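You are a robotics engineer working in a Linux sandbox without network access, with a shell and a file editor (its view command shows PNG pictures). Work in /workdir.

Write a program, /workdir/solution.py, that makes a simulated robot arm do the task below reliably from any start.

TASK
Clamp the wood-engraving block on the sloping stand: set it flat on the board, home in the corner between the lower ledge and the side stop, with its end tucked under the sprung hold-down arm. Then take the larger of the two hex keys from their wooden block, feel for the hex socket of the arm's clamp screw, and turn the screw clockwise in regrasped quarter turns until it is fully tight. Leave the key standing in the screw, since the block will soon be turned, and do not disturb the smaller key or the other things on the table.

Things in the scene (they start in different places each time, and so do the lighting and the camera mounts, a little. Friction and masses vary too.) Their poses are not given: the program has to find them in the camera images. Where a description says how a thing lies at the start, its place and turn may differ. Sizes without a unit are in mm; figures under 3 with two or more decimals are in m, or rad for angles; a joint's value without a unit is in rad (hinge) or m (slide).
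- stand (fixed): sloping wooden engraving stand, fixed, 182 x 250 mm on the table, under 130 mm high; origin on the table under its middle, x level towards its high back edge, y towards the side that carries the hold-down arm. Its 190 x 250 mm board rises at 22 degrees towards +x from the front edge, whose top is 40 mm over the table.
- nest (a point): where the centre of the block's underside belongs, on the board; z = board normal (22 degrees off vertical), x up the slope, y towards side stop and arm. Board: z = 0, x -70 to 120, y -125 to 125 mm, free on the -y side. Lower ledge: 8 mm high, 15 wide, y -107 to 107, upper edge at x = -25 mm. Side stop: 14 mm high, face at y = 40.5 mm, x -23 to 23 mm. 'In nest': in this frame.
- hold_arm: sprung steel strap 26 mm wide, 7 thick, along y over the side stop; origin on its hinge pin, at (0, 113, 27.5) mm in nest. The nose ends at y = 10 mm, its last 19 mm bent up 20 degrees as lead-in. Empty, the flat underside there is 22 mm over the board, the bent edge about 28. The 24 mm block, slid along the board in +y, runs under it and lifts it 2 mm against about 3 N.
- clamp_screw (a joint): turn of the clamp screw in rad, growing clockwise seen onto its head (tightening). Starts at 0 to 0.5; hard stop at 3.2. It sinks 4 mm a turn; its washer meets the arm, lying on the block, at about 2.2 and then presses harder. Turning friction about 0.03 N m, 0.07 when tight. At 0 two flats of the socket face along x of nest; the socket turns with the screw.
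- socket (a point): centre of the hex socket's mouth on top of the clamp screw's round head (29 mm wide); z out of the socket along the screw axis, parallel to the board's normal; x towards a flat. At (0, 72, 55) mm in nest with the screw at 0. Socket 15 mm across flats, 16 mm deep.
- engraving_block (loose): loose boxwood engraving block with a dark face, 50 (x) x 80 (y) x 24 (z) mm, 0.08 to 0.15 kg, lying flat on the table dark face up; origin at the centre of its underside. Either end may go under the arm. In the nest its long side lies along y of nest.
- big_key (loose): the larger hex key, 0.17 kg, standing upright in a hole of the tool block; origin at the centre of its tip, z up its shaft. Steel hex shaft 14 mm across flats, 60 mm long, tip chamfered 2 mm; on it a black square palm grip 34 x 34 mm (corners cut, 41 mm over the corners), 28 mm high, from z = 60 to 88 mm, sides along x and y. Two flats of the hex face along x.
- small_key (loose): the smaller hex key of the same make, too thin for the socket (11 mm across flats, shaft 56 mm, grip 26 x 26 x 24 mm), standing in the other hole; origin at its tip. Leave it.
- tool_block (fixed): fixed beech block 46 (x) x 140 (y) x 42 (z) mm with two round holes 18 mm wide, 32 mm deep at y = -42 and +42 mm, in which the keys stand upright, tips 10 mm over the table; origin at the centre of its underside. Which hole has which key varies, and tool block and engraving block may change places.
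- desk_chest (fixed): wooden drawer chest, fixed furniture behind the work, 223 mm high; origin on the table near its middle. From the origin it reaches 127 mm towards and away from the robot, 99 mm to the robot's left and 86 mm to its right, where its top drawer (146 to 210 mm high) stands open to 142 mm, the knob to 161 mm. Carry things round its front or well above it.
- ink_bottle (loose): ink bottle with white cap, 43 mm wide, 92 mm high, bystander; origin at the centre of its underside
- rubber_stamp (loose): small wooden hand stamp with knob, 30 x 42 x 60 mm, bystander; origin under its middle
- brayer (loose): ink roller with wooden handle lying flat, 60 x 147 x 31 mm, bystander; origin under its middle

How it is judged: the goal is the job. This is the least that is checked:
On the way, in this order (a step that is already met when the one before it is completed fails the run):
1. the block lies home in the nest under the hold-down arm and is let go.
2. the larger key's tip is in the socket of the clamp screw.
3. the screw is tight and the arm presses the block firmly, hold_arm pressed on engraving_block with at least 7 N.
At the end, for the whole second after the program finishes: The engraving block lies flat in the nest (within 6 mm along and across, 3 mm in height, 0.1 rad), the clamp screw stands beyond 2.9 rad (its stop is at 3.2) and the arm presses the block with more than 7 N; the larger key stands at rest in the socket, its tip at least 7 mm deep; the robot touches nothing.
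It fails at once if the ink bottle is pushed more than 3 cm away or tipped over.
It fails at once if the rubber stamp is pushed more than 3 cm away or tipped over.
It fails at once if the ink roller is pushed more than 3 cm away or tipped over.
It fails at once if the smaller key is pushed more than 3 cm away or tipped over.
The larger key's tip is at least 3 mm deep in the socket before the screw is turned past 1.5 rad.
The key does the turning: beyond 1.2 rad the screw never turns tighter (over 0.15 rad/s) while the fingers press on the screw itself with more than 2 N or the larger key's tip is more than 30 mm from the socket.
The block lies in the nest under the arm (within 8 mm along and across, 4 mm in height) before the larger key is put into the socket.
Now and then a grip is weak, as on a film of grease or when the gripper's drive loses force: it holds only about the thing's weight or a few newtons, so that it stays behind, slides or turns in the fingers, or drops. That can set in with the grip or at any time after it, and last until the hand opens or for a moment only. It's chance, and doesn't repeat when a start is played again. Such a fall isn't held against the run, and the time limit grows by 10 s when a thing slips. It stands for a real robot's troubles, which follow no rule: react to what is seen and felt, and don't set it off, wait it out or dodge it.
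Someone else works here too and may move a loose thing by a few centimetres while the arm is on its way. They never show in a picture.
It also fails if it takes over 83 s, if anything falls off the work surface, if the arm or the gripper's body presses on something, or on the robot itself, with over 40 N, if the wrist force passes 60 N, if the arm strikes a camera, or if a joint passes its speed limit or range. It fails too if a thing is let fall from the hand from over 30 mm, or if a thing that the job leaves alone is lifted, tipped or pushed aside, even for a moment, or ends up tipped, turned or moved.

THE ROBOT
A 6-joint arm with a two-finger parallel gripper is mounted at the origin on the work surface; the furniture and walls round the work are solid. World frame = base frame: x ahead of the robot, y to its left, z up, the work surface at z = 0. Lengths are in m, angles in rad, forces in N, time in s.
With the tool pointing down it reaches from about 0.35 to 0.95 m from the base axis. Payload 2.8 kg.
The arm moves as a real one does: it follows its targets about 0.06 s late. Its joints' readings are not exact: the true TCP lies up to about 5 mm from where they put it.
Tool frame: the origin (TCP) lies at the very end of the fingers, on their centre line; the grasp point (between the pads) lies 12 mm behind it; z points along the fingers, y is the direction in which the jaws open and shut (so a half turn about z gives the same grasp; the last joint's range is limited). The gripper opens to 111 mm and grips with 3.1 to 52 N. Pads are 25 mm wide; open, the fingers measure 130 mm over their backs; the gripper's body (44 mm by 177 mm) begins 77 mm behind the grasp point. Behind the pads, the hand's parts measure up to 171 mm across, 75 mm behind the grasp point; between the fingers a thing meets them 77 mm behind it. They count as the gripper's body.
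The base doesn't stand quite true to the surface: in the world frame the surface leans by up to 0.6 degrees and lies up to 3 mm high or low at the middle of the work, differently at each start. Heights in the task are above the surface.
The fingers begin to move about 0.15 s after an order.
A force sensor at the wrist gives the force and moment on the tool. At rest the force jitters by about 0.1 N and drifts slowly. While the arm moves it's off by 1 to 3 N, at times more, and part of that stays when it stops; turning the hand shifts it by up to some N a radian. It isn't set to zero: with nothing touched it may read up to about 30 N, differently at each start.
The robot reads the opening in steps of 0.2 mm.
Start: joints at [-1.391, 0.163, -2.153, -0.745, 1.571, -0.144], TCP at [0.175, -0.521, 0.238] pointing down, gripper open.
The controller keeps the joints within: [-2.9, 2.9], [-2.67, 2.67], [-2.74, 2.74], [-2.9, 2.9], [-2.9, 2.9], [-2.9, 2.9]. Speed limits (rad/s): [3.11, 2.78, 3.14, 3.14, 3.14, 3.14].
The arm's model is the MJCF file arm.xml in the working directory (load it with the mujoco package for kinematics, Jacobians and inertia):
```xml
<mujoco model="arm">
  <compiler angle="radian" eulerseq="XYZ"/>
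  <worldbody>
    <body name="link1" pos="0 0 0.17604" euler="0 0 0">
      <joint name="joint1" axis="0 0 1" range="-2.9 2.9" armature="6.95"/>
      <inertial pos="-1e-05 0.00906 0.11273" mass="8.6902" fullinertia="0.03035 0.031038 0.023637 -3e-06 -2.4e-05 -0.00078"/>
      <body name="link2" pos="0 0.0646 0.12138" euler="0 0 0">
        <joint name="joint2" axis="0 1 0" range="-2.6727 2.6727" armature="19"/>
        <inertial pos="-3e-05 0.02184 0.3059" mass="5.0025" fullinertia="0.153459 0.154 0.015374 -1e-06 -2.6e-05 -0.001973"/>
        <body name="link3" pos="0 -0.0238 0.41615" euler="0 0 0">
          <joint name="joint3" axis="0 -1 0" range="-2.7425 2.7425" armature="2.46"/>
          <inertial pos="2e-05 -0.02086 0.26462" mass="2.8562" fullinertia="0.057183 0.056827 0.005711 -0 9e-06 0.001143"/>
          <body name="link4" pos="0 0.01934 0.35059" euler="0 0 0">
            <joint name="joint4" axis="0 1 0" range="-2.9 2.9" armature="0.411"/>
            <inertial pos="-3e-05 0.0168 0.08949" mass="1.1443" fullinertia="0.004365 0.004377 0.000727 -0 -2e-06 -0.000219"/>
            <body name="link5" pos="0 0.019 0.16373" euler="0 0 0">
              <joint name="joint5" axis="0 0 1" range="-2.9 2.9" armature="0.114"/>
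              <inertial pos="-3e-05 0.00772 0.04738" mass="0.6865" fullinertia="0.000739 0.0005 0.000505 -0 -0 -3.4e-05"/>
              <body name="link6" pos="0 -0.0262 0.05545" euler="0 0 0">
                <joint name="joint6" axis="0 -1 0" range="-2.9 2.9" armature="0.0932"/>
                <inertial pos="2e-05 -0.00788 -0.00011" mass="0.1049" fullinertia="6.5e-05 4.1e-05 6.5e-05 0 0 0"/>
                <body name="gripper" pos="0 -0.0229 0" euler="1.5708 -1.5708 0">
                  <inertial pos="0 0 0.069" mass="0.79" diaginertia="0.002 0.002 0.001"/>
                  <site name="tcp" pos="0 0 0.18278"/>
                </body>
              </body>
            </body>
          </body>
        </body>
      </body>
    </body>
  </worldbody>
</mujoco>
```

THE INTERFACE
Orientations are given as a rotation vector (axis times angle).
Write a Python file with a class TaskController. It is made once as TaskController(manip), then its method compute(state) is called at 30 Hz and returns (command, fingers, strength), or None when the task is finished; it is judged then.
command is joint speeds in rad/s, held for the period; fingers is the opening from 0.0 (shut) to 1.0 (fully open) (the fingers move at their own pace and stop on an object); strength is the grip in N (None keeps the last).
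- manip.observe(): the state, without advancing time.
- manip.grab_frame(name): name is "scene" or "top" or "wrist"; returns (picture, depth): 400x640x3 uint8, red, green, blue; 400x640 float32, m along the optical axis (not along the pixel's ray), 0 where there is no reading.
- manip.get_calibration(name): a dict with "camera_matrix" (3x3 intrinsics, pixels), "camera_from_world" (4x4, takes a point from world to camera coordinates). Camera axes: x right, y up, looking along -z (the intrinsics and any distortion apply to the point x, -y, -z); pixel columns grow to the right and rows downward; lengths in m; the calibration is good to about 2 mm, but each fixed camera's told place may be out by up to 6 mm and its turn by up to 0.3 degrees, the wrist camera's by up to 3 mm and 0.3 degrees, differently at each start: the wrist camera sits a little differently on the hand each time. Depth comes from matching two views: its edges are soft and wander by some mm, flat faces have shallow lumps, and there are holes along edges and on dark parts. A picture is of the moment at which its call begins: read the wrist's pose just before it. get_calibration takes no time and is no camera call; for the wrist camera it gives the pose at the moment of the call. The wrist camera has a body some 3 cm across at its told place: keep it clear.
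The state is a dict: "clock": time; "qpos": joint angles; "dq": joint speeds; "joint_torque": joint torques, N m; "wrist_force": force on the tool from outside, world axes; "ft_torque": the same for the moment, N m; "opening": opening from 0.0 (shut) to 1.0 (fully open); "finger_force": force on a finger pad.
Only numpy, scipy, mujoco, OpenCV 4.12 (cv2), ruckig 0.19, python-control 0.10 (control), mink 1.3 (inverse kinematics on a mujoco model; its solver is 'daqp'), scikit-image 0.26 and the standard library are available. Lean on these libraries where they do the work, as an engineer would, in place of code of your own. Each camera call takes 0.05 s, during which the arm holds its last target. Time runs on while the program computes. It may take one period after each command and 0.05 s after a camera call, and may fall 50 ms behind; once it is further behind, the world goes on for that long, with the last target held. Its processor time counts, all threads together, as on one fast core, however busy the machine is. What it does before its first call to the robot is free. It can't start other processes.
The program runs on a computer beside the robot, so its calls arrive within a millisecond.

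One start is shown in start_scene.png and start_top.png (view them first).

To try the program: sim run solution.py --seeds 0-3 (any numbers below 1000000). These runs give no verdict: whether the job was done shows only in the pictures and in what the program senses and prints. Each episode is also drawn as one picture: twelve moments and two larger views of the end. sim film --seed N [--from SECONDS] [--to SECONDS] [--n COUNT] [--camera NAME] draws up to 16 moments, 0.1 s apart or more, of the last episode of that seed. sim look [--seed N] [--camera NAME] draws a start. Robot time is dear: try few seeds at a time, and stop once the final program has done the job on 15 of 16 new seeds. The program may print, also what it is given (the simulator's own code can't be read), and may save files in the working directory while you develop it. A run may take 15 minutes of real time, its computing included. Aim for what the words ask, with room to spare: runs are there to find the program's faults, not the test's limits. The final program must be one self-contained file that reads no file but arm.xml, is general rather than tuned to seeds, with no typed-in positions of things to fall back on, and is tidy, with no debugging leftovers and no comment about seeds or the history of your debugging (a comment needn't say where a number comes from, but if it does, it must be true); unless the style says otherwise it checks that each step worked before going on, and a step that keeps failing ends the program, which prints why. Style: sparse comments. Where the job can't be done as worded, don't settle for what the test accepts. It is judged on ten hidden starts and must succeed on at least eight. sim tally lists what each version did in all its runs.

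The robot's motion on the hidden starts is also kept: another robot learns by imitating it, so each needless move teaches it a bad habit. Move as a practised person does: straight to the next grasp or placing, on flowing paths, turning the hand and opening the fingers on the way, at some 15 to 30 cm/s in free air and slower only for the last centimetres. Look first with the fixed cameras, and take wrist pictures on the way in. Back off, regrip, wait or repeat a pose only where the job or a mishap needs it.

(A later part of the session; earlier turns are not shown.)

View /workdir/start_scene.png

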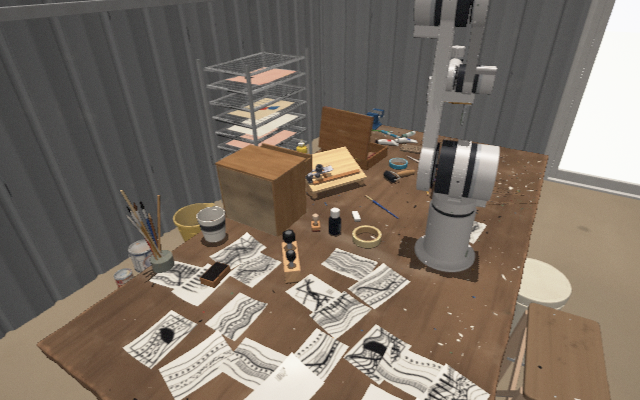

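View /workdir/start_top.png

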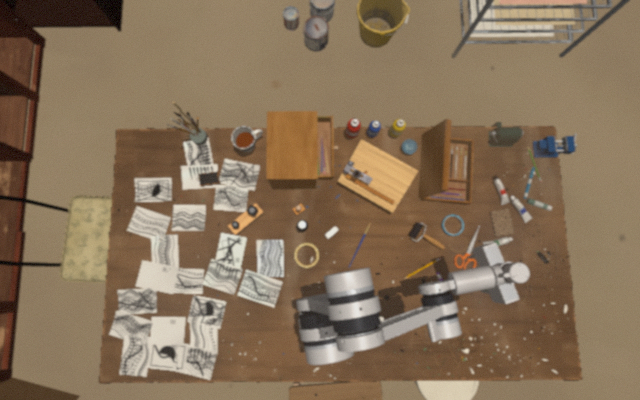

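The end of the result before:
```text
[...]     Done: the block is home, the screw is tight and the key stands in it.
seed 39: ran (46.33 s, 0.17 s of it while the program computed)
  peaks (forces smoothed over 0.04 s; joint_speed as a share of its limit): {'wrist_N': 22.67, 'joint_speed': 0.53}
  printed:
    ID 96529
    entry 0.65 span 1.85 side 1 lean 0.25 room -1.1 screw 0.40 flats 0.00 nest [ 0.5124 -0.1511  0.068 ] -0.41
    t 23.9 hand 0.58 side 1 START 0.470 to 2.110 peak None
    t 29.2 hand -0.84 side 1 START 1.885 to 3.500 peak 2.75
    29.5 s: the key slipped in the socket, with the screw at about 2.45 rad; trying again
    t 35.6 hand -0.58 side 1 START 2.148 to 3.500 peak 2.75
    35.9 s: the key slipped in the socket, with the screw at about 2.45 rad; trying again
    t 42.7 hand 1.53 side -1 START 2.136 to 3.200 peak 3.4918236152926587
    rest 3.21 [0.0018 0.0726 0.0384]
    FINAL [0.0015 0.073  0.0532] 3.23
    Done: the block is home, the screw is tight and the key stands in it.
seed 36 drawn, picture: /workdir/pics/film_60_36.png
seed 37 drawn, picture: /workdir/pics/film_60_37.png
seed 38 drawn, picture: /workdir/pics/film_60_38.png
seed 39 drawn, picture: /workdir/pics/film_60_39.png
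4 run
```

```bash
cd /workdir && python dev/t8.py 36 37 38 39; python dev/plot.py 39 20 44 b
```

View /workdir/pics/a.png

View /workdir/pics/b.png

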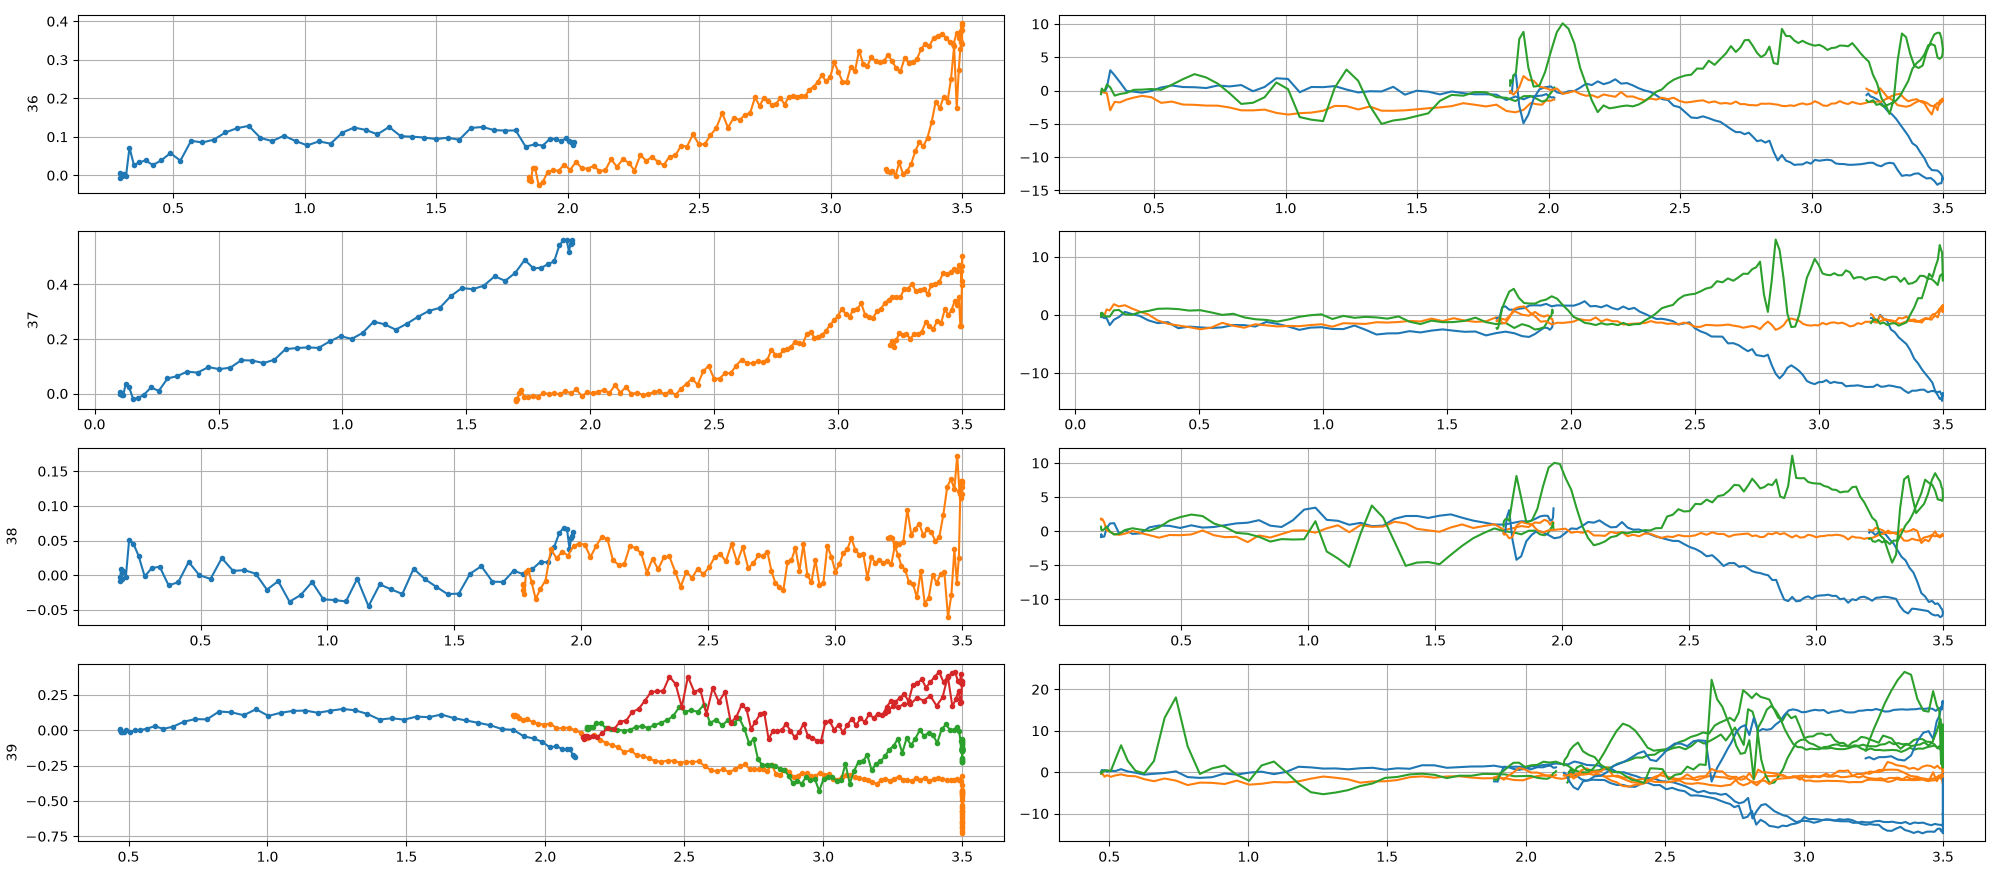

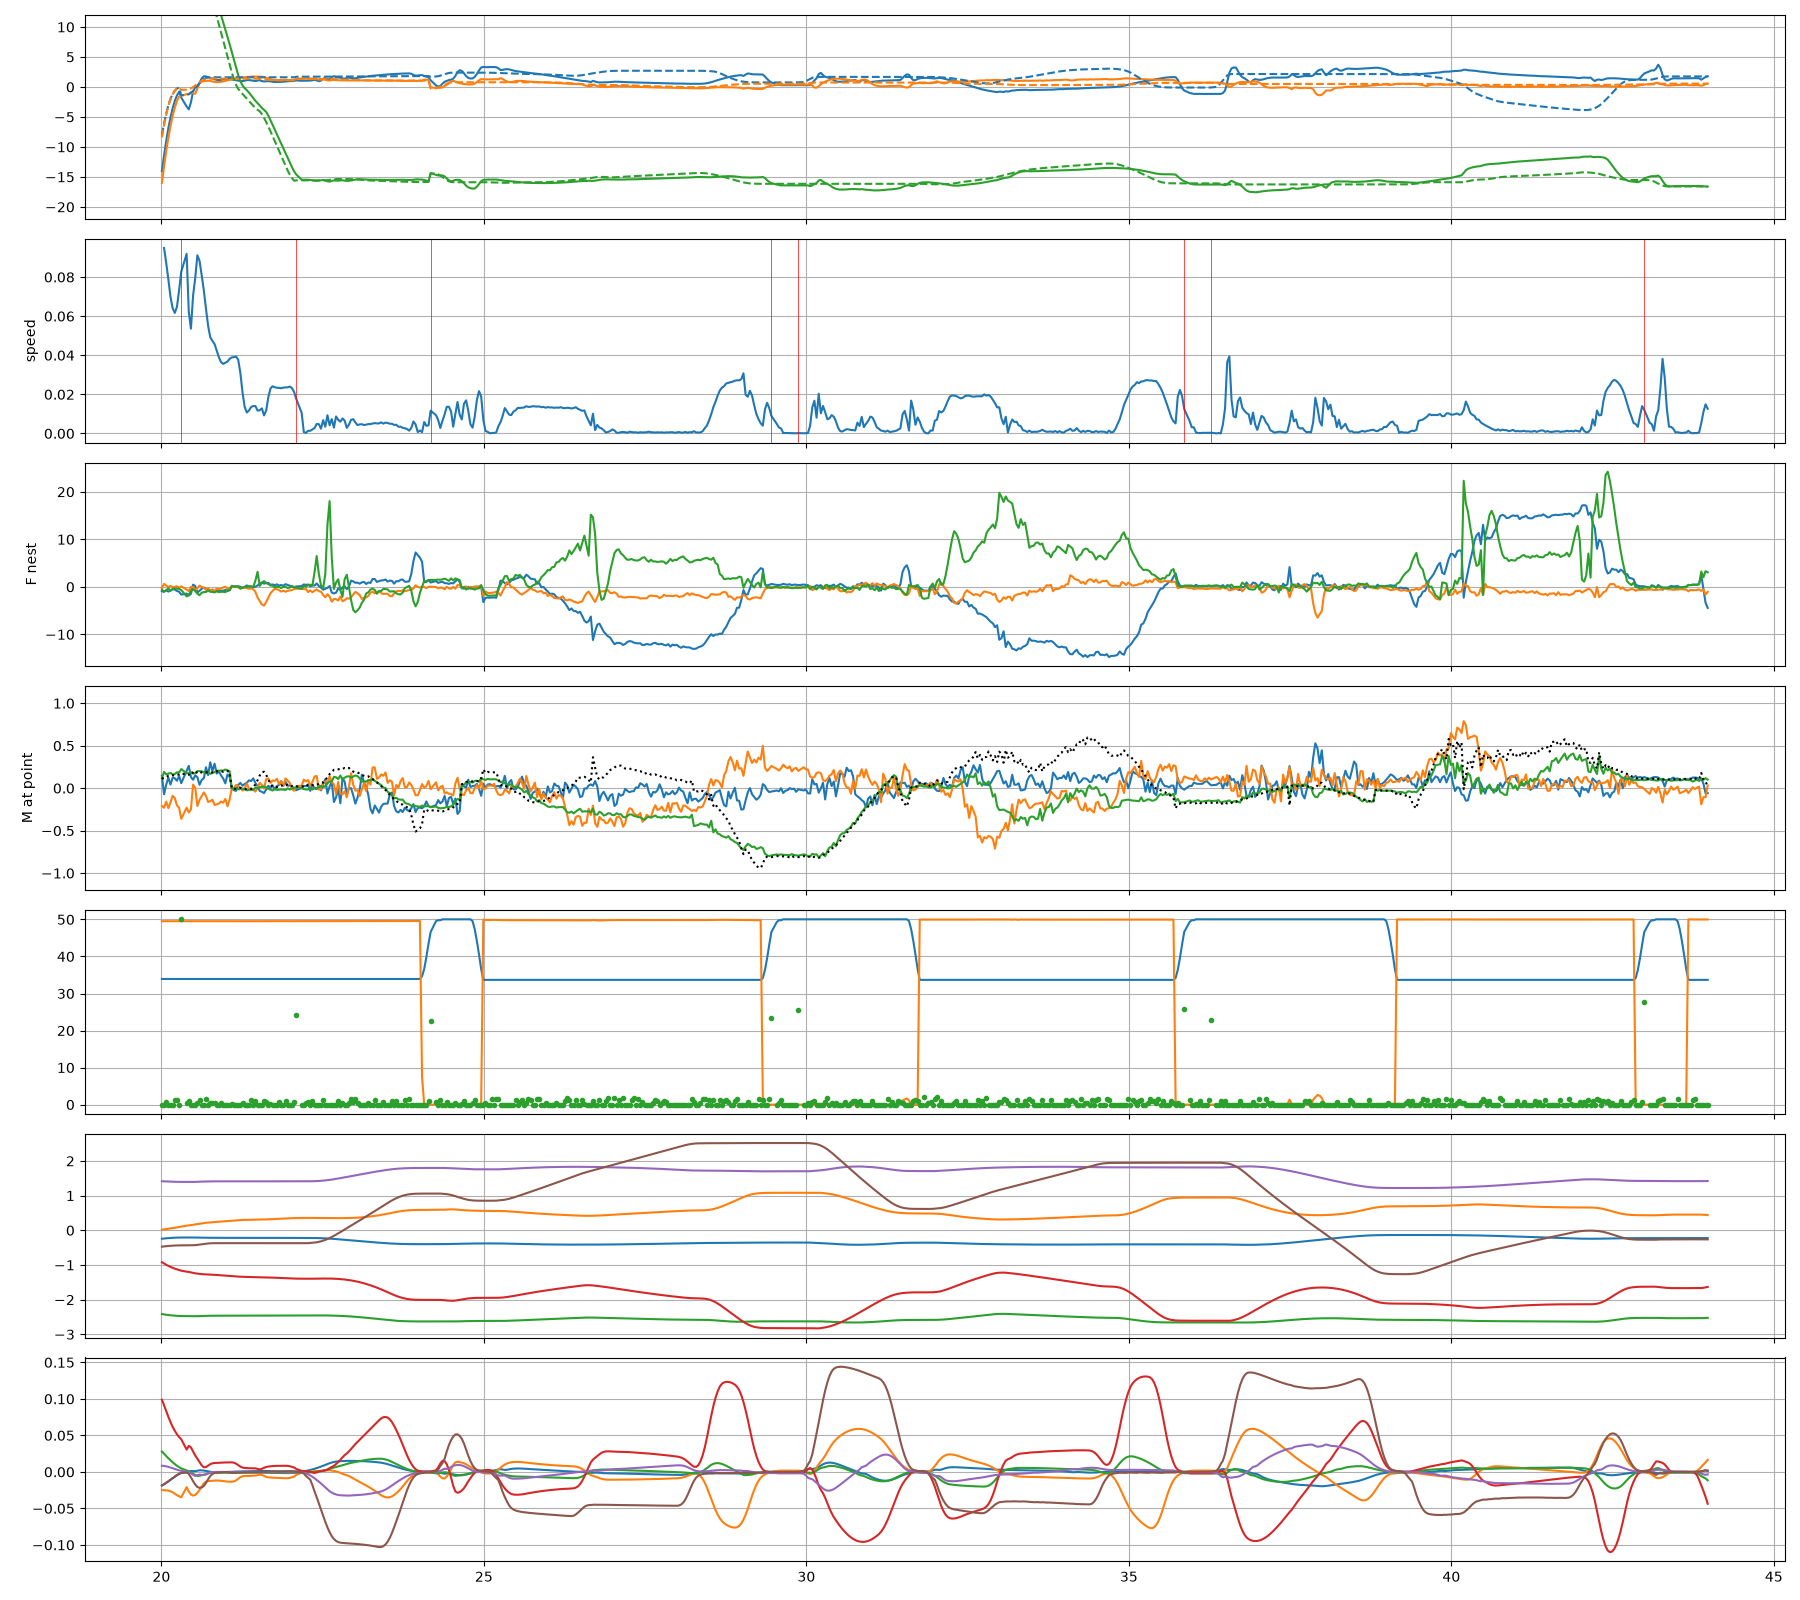

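```bash
cd /workdir && cat > dev/t11.py <<'E'
import os,sys,pickle; os.chdir('/workdir'); sys.path.insert(0,'.')
from solution import *
import matplotlib; matplotlib.use('Agg'); import matplotlib.pyplot as plt
np.set_printoptions(precision=3,suppress=True,linewidth=200)
S=[1,2,3,4,36,37,38,39]
f,a=plt.subplots(len(S),2,figsize=(20,20))
for k,s in enumerate(S):
    d=pickle.load(open(f'data/seed_{s}.pkl','rb')); L=d['log']; g=lambda k:np.array([l[k] for l in L])
    R=np.array([l['hand'][1] for l in L]); q=g('qpos'); t=g('clock'); W=np.c_[g('wrist_force'),g('ft_torque')]
    Wt=np.c_[np.einsum('nji,nj->ni',R,W[:,:3]),np.einsum('nji,nj->ni',R,W[:,3:])]
    free=uniform_filter1d((g('finger_force')>0.05)*1.,5)<1e-6
    one=np.ones((len(t),1)); rv=Rotation.from_matrix(R@R[0].T).as_rotvec()
    out=[]
    for name,X in dict(R=np.c_[one,R.reshape(-1,9)],q456=np.c_[one,q[:,3:]],q=np.c_[one,q],g=np.c_[one,R[:,2]],gq6=np.c_[one,R[:,2],q[:,5]],gq456=np.c_[one,R[:,2],q[:,3:]],rv=np.c_[one,rv],grv=np.c_[one,rv,R[:,2]]).items():
        for fn,Y in (('w',W),('t',Wt)):
            c=np.linalg.lstsq(X[free],Y[free],rcond=None)[0]; r=(Y-X@c)[free]
            out.append('%s/%s %.2f %.3f'%(name,fn,r[:,:3].std(),r[:,5].std()))
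    print(s,' | '.join(out))
    a[k,0].scatter(q[free,5],Wt[free,5],c=t[free],s=6); a[k,1].scatter(q[free,5],W[free,5],c=t[free],s=6)
plt.tight_layout(); plt.savefig('pics/a.png')
E
python dev/t11.py
```

View /workdir/pics/a.png

```text
1 R/w 0.48 0.007 | R/t 0.48 0.006 | q456/w 0.75 0.036 | q456/t 1.86 0.036 | q/w 0.55 0.018 | q/t 0.88 0.019 | g/w 0.81 0.039 | g/t 2.49 0.040 | gq6/w 0.65 0.033 | gq6/t 1.54 0.033 | gq456/w 0.64 0.030 | gq456/t 1.47 0.030 | rv/w 0.78 0.025 | rv/t 2.30 0.028 | grv/w 0.73 0.022 | grv/t 2.11 0.021
2 R/w 0.47 0.007 | R/t 0.47 0.006 | q456/w 0.53 0.020 | q456/t 1.01 0.022 | q/w 0.48 0.007 | q/t 0.68 0.012 | g/w 0.54 0.022 | g/t 1.19 0.021 | gq6/w 0.52 0.018 | gq6/t 0.89 0.018 | gq456/w 0.51 0.017 | gq456/t 0.83 0.016 | rv/w 0.50 0.010 | rv/t 0.75 0.012 | grv/w 0.49 0.010 | grv/t 0.66 0.009
3 R/w 0.49 0.007 | R/t 0.49 0.007 | q456/w 0.52 0.012 | q456/t 1.05 0.012 | q/w 0.49 0.007 | q/t 0.60 0.007 | g/w 0.53 0.016 | g/t 1.47 0.015 | gq6/w 0.51 0.012 | gq6/t 0.96 0.012 | gq456/w 0.50 0.011 | gq456/t 0.93 0.011 | rv/w 0.53 0.018 | rv/t 1.36 0.016 | grv/w 0.50 0.015 | grv/t 1.19 0.015
4 R/w 0.47 0.007 | R/t 0.47 0.006 | q456/w 0.67 0.041 | q456/t 3.03 0.035 | q/w 0.51 0.018 | q/t 1.31 0.015 | g/w 0.70 0.039 | g/t 3.24 0.034 | gq6/w 0.57 0.039 | gq6/t 2.01 0.033 | gq456/w 0.56 0.035 | gq456/t 1.89 0.031 | rv/w 0.68 0.036 | rv/t 3.09 0.032 | grv/w 0.62 0.028 | grv/t 2.53 0.027
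36 R/w 0.47 0.006 | R/t 0.47 0.006 | q456/w 0.53 0.024 | q456/t 2.12 0.023 | q/w 0.48 0.010 | q/t 0.76 0.010 | g/w 0.55 0.033 | g/t 2.58 0.033 | gq6/w 0.51 0.017 | gq6/t 1.74 0.017 | gq456/w 0.49 0.016 | gq456/t 1.51 0.015 | rv/w 0.55 0.033 | rv/t 2.50 0.033 | grv/w 0.54 0.030 | grv/t 2.30 0.030
37 R/w 0.50 0.008 | R/t 0.50 0.007 | q456/w 0.66 0.081 | q456/t 3.19 0.097 | q/w 0.52 0.047 | q/t 1.78 0.058 | g/w 0.78 0.140 | g/t 3.69 0.136 | gq6/w 0.61 0.049 | gq6/t 2.22 0.053 | gq456/w 0.59 0.048 | gq456/t 2.11 0.052 | rv/w 0.69 0.133 | rv/t 3.15 0.135 | grv/w 0.66 0.118 | grv/t 2.74 0.118
38 R/w 0.51 0.007 | R/t 0.50 0.007 | q456/w 0.53 0.169 | q456/t 2.85 0.170 | q/w 0.51 0.032 | q/t 1.34 0.032 | g/w 0.53 0.224 | g/t 3.60 0.224 | gq6/w 0.52 0.140 | gq6/t 2.46 0.135 | gq456/w 0.52 0.106 | gq456/t 1.98 0.105 | rv/w 0.52 0.033 | rv/t 1.57 0.032 | grv/w 0.51 0.030 | grv/t 1.35 0.028
39 R/w 0.45 0.007 | R/t 0.45 0.007 | q456/w 0.50 0.138 | q456/t 5.19 0.140 | q/w 0.49 0.132 | q/t 4.31 0.133 | g/w 0.50 0.151 | g/t 5.41 0.151 | gq6/w 0.47 0.109 | gq6/t 3.53 0.109 | gq456/w 0.47 0.102 | gq456/t 3.40 0.102 | rv/w 0.50 0.073 | rv/t 4.85 0.074 | grv/w 0.48 0.060 | grv/t 3.78 0.060
```

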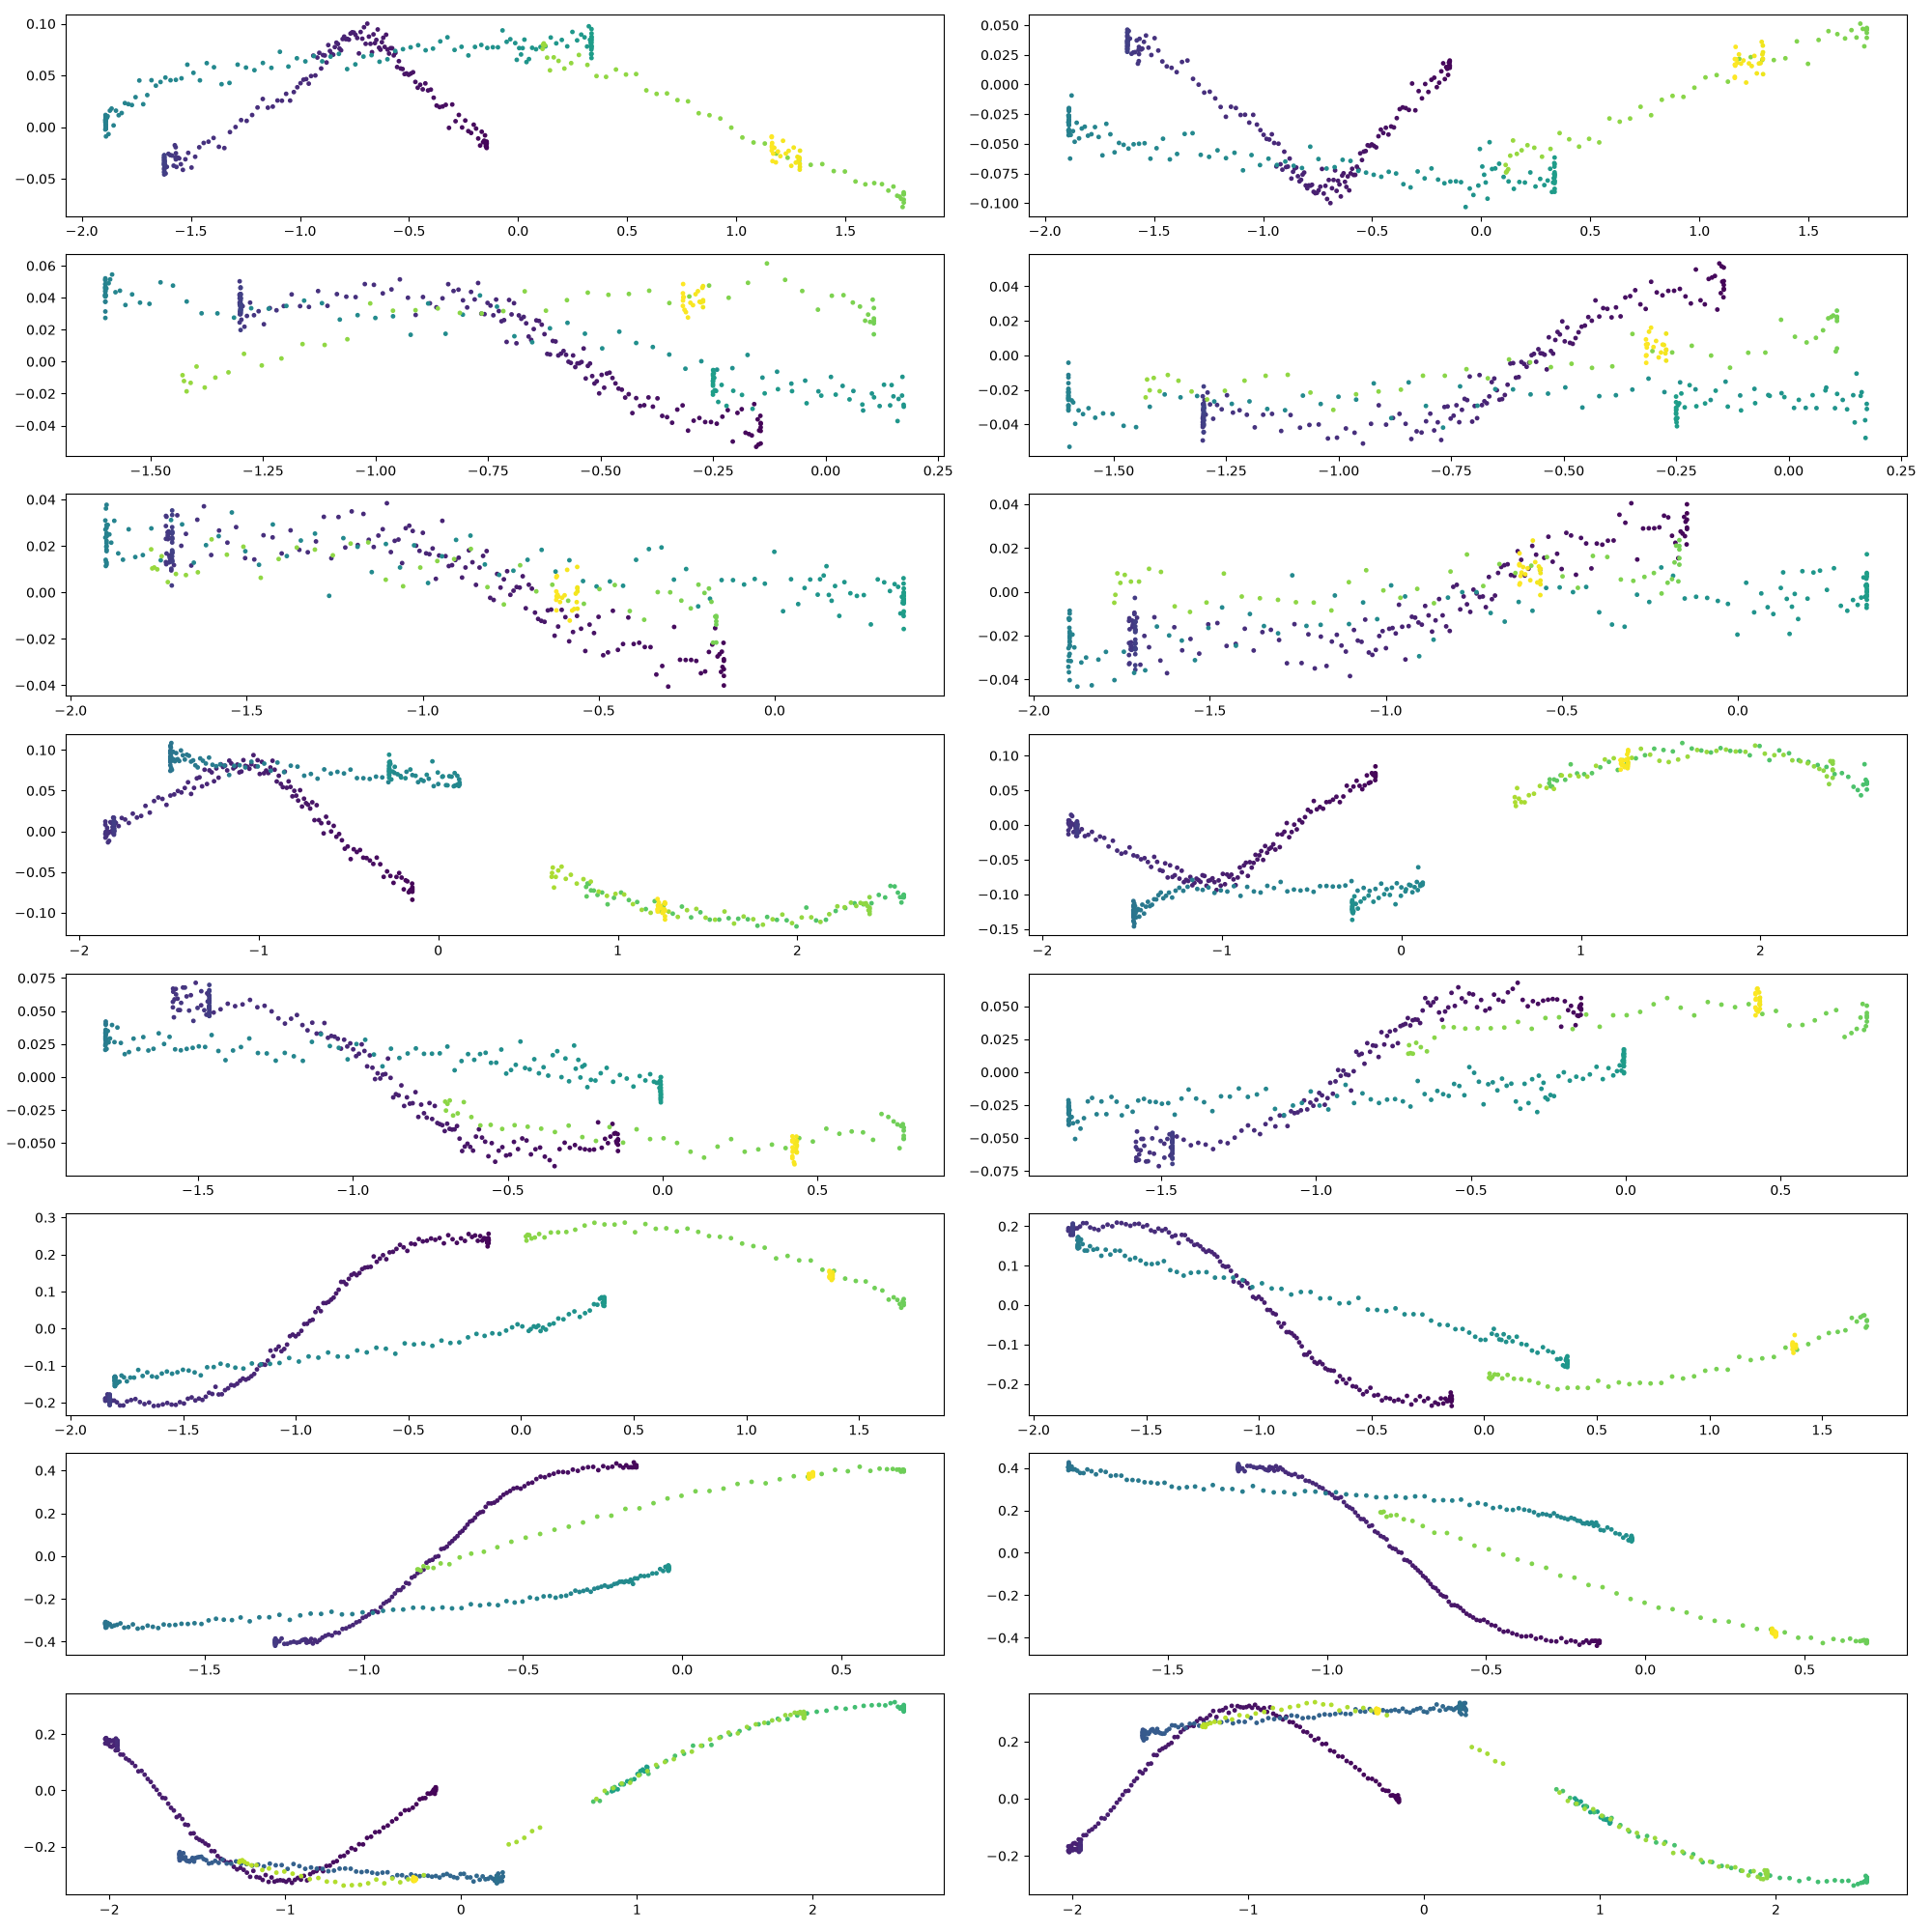

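```bash
cd /workdir && cat > dev/t12.py <<'E'
import os,sys,pickle; os.chdir('/workdir'); sys.path.insert(0,'.')
from solution import *
np.set_printoptions(precision=3,suppress=True,linewidth=200)
for s in [1,2,3,4,36,37,38,39]:
    d=pickle.load(open(f'data/seed_{s}.pkl','rb')); L=d['log']; g=lambda k:np.array([l[k] for l in L])
    R=np.array([l['hand'][1] for l in L]); t=g('clock'); W=np.c_[g('wrist_force'),g('ft_torque')]
    free=uniform_filter1d((g('finger_force')>0.05)*1.,5)<1e-6
    n=len(t); I=np.broadcast_to(np.eye(3),(n,3,3))
    A=np.concatenate([R,I],2); c=np.linalg.lstsq(A[free].reshape(-1,6),W[free,:3].ravel(),rcond=None)[0]
    print(s,'force tool',c[:3],'world',c[3:],'res',(W[:,:3]-A@c)[free].std(0))
    # moment: R a + sum_j (R r_j) x e_j + c
    B=np.concatenate([R]+[np.cross(R.transpose(0,2,1),e).transpose(0,2,1) for e in np.eye(3)]+[I],2)
    early=free&(t<18)
    for sel in (free,early):
        X=B[sel].reshape(-1,15); k=np.linalg.solve(X.T@X+1e-3*np.eye(15),X.T@W[sel,3:].ravel())
        print('    a',k[:3],'rx',k[3:6],'ry',k[6:9],'rz',k[9:12],'c',k[12:],'res',np.sqrt(((W[:,3:]-B@k)[free&(t>18)]**2).mean(0)))
E
python dev/t12.py
```

```text
1 force tool [ 1.565 -0.475 -0.835] world [ 0.231 -6.204 -4.292] res [0.491 0.436 0.539]
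    a [ 0.006  0.027 -0.028] rx [ 0.022 -0.012  0.   ] ry [-0.087 -0.012 -0.033] rz [-0.066 -0.01  -0.688] c [ 0.007  0.004 -0.012] res [0.009 0.007 0.007]
    a [-0.028  0.022 -0.058] rx [-0.006 -0.006 -0.038] ry [-0.094 -0.04  -0.021] rz [-0.059 -0.042 -0.704] c [-0.006 -0.035 -0.042] res [0.04  0.008 0.015]
2 force tool [ 0.52  -0.414  0.298] world [ -0.927  -2.748 -11.134] res [0.461 0.483 0.52 ]
    a [-0.015 -0.014 -0.035] rx [-0.002 -0.022  0.02 ] ry [ 0.012 -0.045  0.035] rz [ 0.037 -0.182 -0.587] c [-0.004  0.018 -0.029] res [0.011 0.011 0.007]
    a [ 0.017 -0.044 -0.053] rx [ 0.007 -0.03   0.071] ry [ 0.021 -0.035  0.039] rz [ 0.07  -0.148 -0.574] c [-0.009  0.07  -0.048] res [0.02  0.013 0.012]
3 force tool [-0.256 -0.388 -0.192] world [ 3.421 -0.515 -0.026] res [0.51  0.506 0.514]
    a [-0.012 -0.02  -0.035] rx [ 0.02  -0.011  0.079] ry [ 0.011 -0.008  0.005] rz [ 0.026 -0.012 -0.687] c [-0.004  0.037 -0.032] res [0.016 0.012 0.007]
    a [ 0.019  0.017 -0.073] rx [ 0.011 -0.012  0.058] ry [ 0.013 -0.017 -0.029] rz [-0.009  0.022 -0.681] c [ 0.028  0.019 -0.07 ] res [0.026 0.016 0.01 ]
4 force tool [ 0.353  1.251 -0.553] world [-8.263 -0.026 -3.398] res [0.445 0.464 0.524]
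    a [-0.025  0.005 -0.024] rx [ 0.086 -0.06  -0.238] ry [ 0.004  0.007 -0.002] rz [ 0.038 -0.002 -0.768] c [ 0.01   0.017 -0.01 ] res [0.01  0.014 0.008]
    a [ 0.16   0.098 -0.058] rx [ 0.071 -0.091 -0.151] ry [ 0.036 -0.008 -0.165] rz [-0.052  0.187 -0.747] c [ 0.169  0.104 -0.043] res [0.039 0.017 0.16 ]
36 force tool [0.742 0.073 0.331] world [-6.89   0.446 -2.22 ] res [0.509 0.461 0.455]
    a [ 0.005  0.016 -0.012] rx [ 0.05   0.051 -0.036] ry [-0.006  0.01  -0.011] rz [ 0.008  0.027 -0.678] c [ 0.022  0.    -0.017] res [0.011 0.01  0.007]
    a [ 0.138  0.08  -0.039] rx [0.049 0.022 0.062] ry [ 0.023  0.009 -0.114] rz [-0.053  0.163 -0.661] c [ 0.121  0.1   -0.043] res [0.025 0.012 0.042]
37 force tool [-0.755  1.106 -0.055] world [-3.851  7.382 -7.84 ] res [0.516 0.505 0.549]
    a [-0.02  -0.002  0.002] rx [ 0.019 -0.1   -0.028] ry [-0.012  0.212  0.085] rz [ 0.008 -0.211 -0.758] c [ 0.014  0.023 -0.019] res [0.011 0.012 0.009]
    a [ 0.029  0.057 -0.044] rx [-0.025 -0.111 -0.042] ry [-0.001  0.168  0.027] rz [-0.048 -0.157 -0.774] c [ 0.067  0.009 -0.065] res [0.035 0.02  0.064]
38 force tool [ 0.273  0.121 -0.387] world [9.955 2.963 0.445] res [0.506 0.546 0.492]
    a [-0.     0.005 -0.003] rx [-0.392 -0.038  0.296] ry [-0.111  0.001  0.075] rz [-0.021  0.002 -0.648] c [ 0.021  0.003 -0.001] res [0.015 0.012 0.007]
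    a [ 0.074  0.068 -0.024] rx [-0.394 -0.06   0.333] ry [-0.09   0.     0.002] rz [-0.08   0.079 -0.635] c [ 0.091  0.042 -0.023] res [0.025 0.012 0.031]
39 force tool [-0.342 -0.326 -0.069] world [-9.844  9.695 -3.623] res [0.484 0.474 0.445]
    a [-0.003  0.003 -0.021] rx [-0.198  0.094  0.029] ry [ 0.2   -0.089 -0.016] rz [-0.07   0.036 -0.661] c [ 0.003  0.008 -0.013] res [0.01  0.012 0.007]
    a [ 0.024  0.128 -0.08 ] rx [-0.25   0.083 -0.103] ry [ 0.213 -0.138 -0.109] rz [-0.192  0.07  -0.684] c [ 0.089 -0.121 -0.073] res [0.027 0.029 0.103]
```

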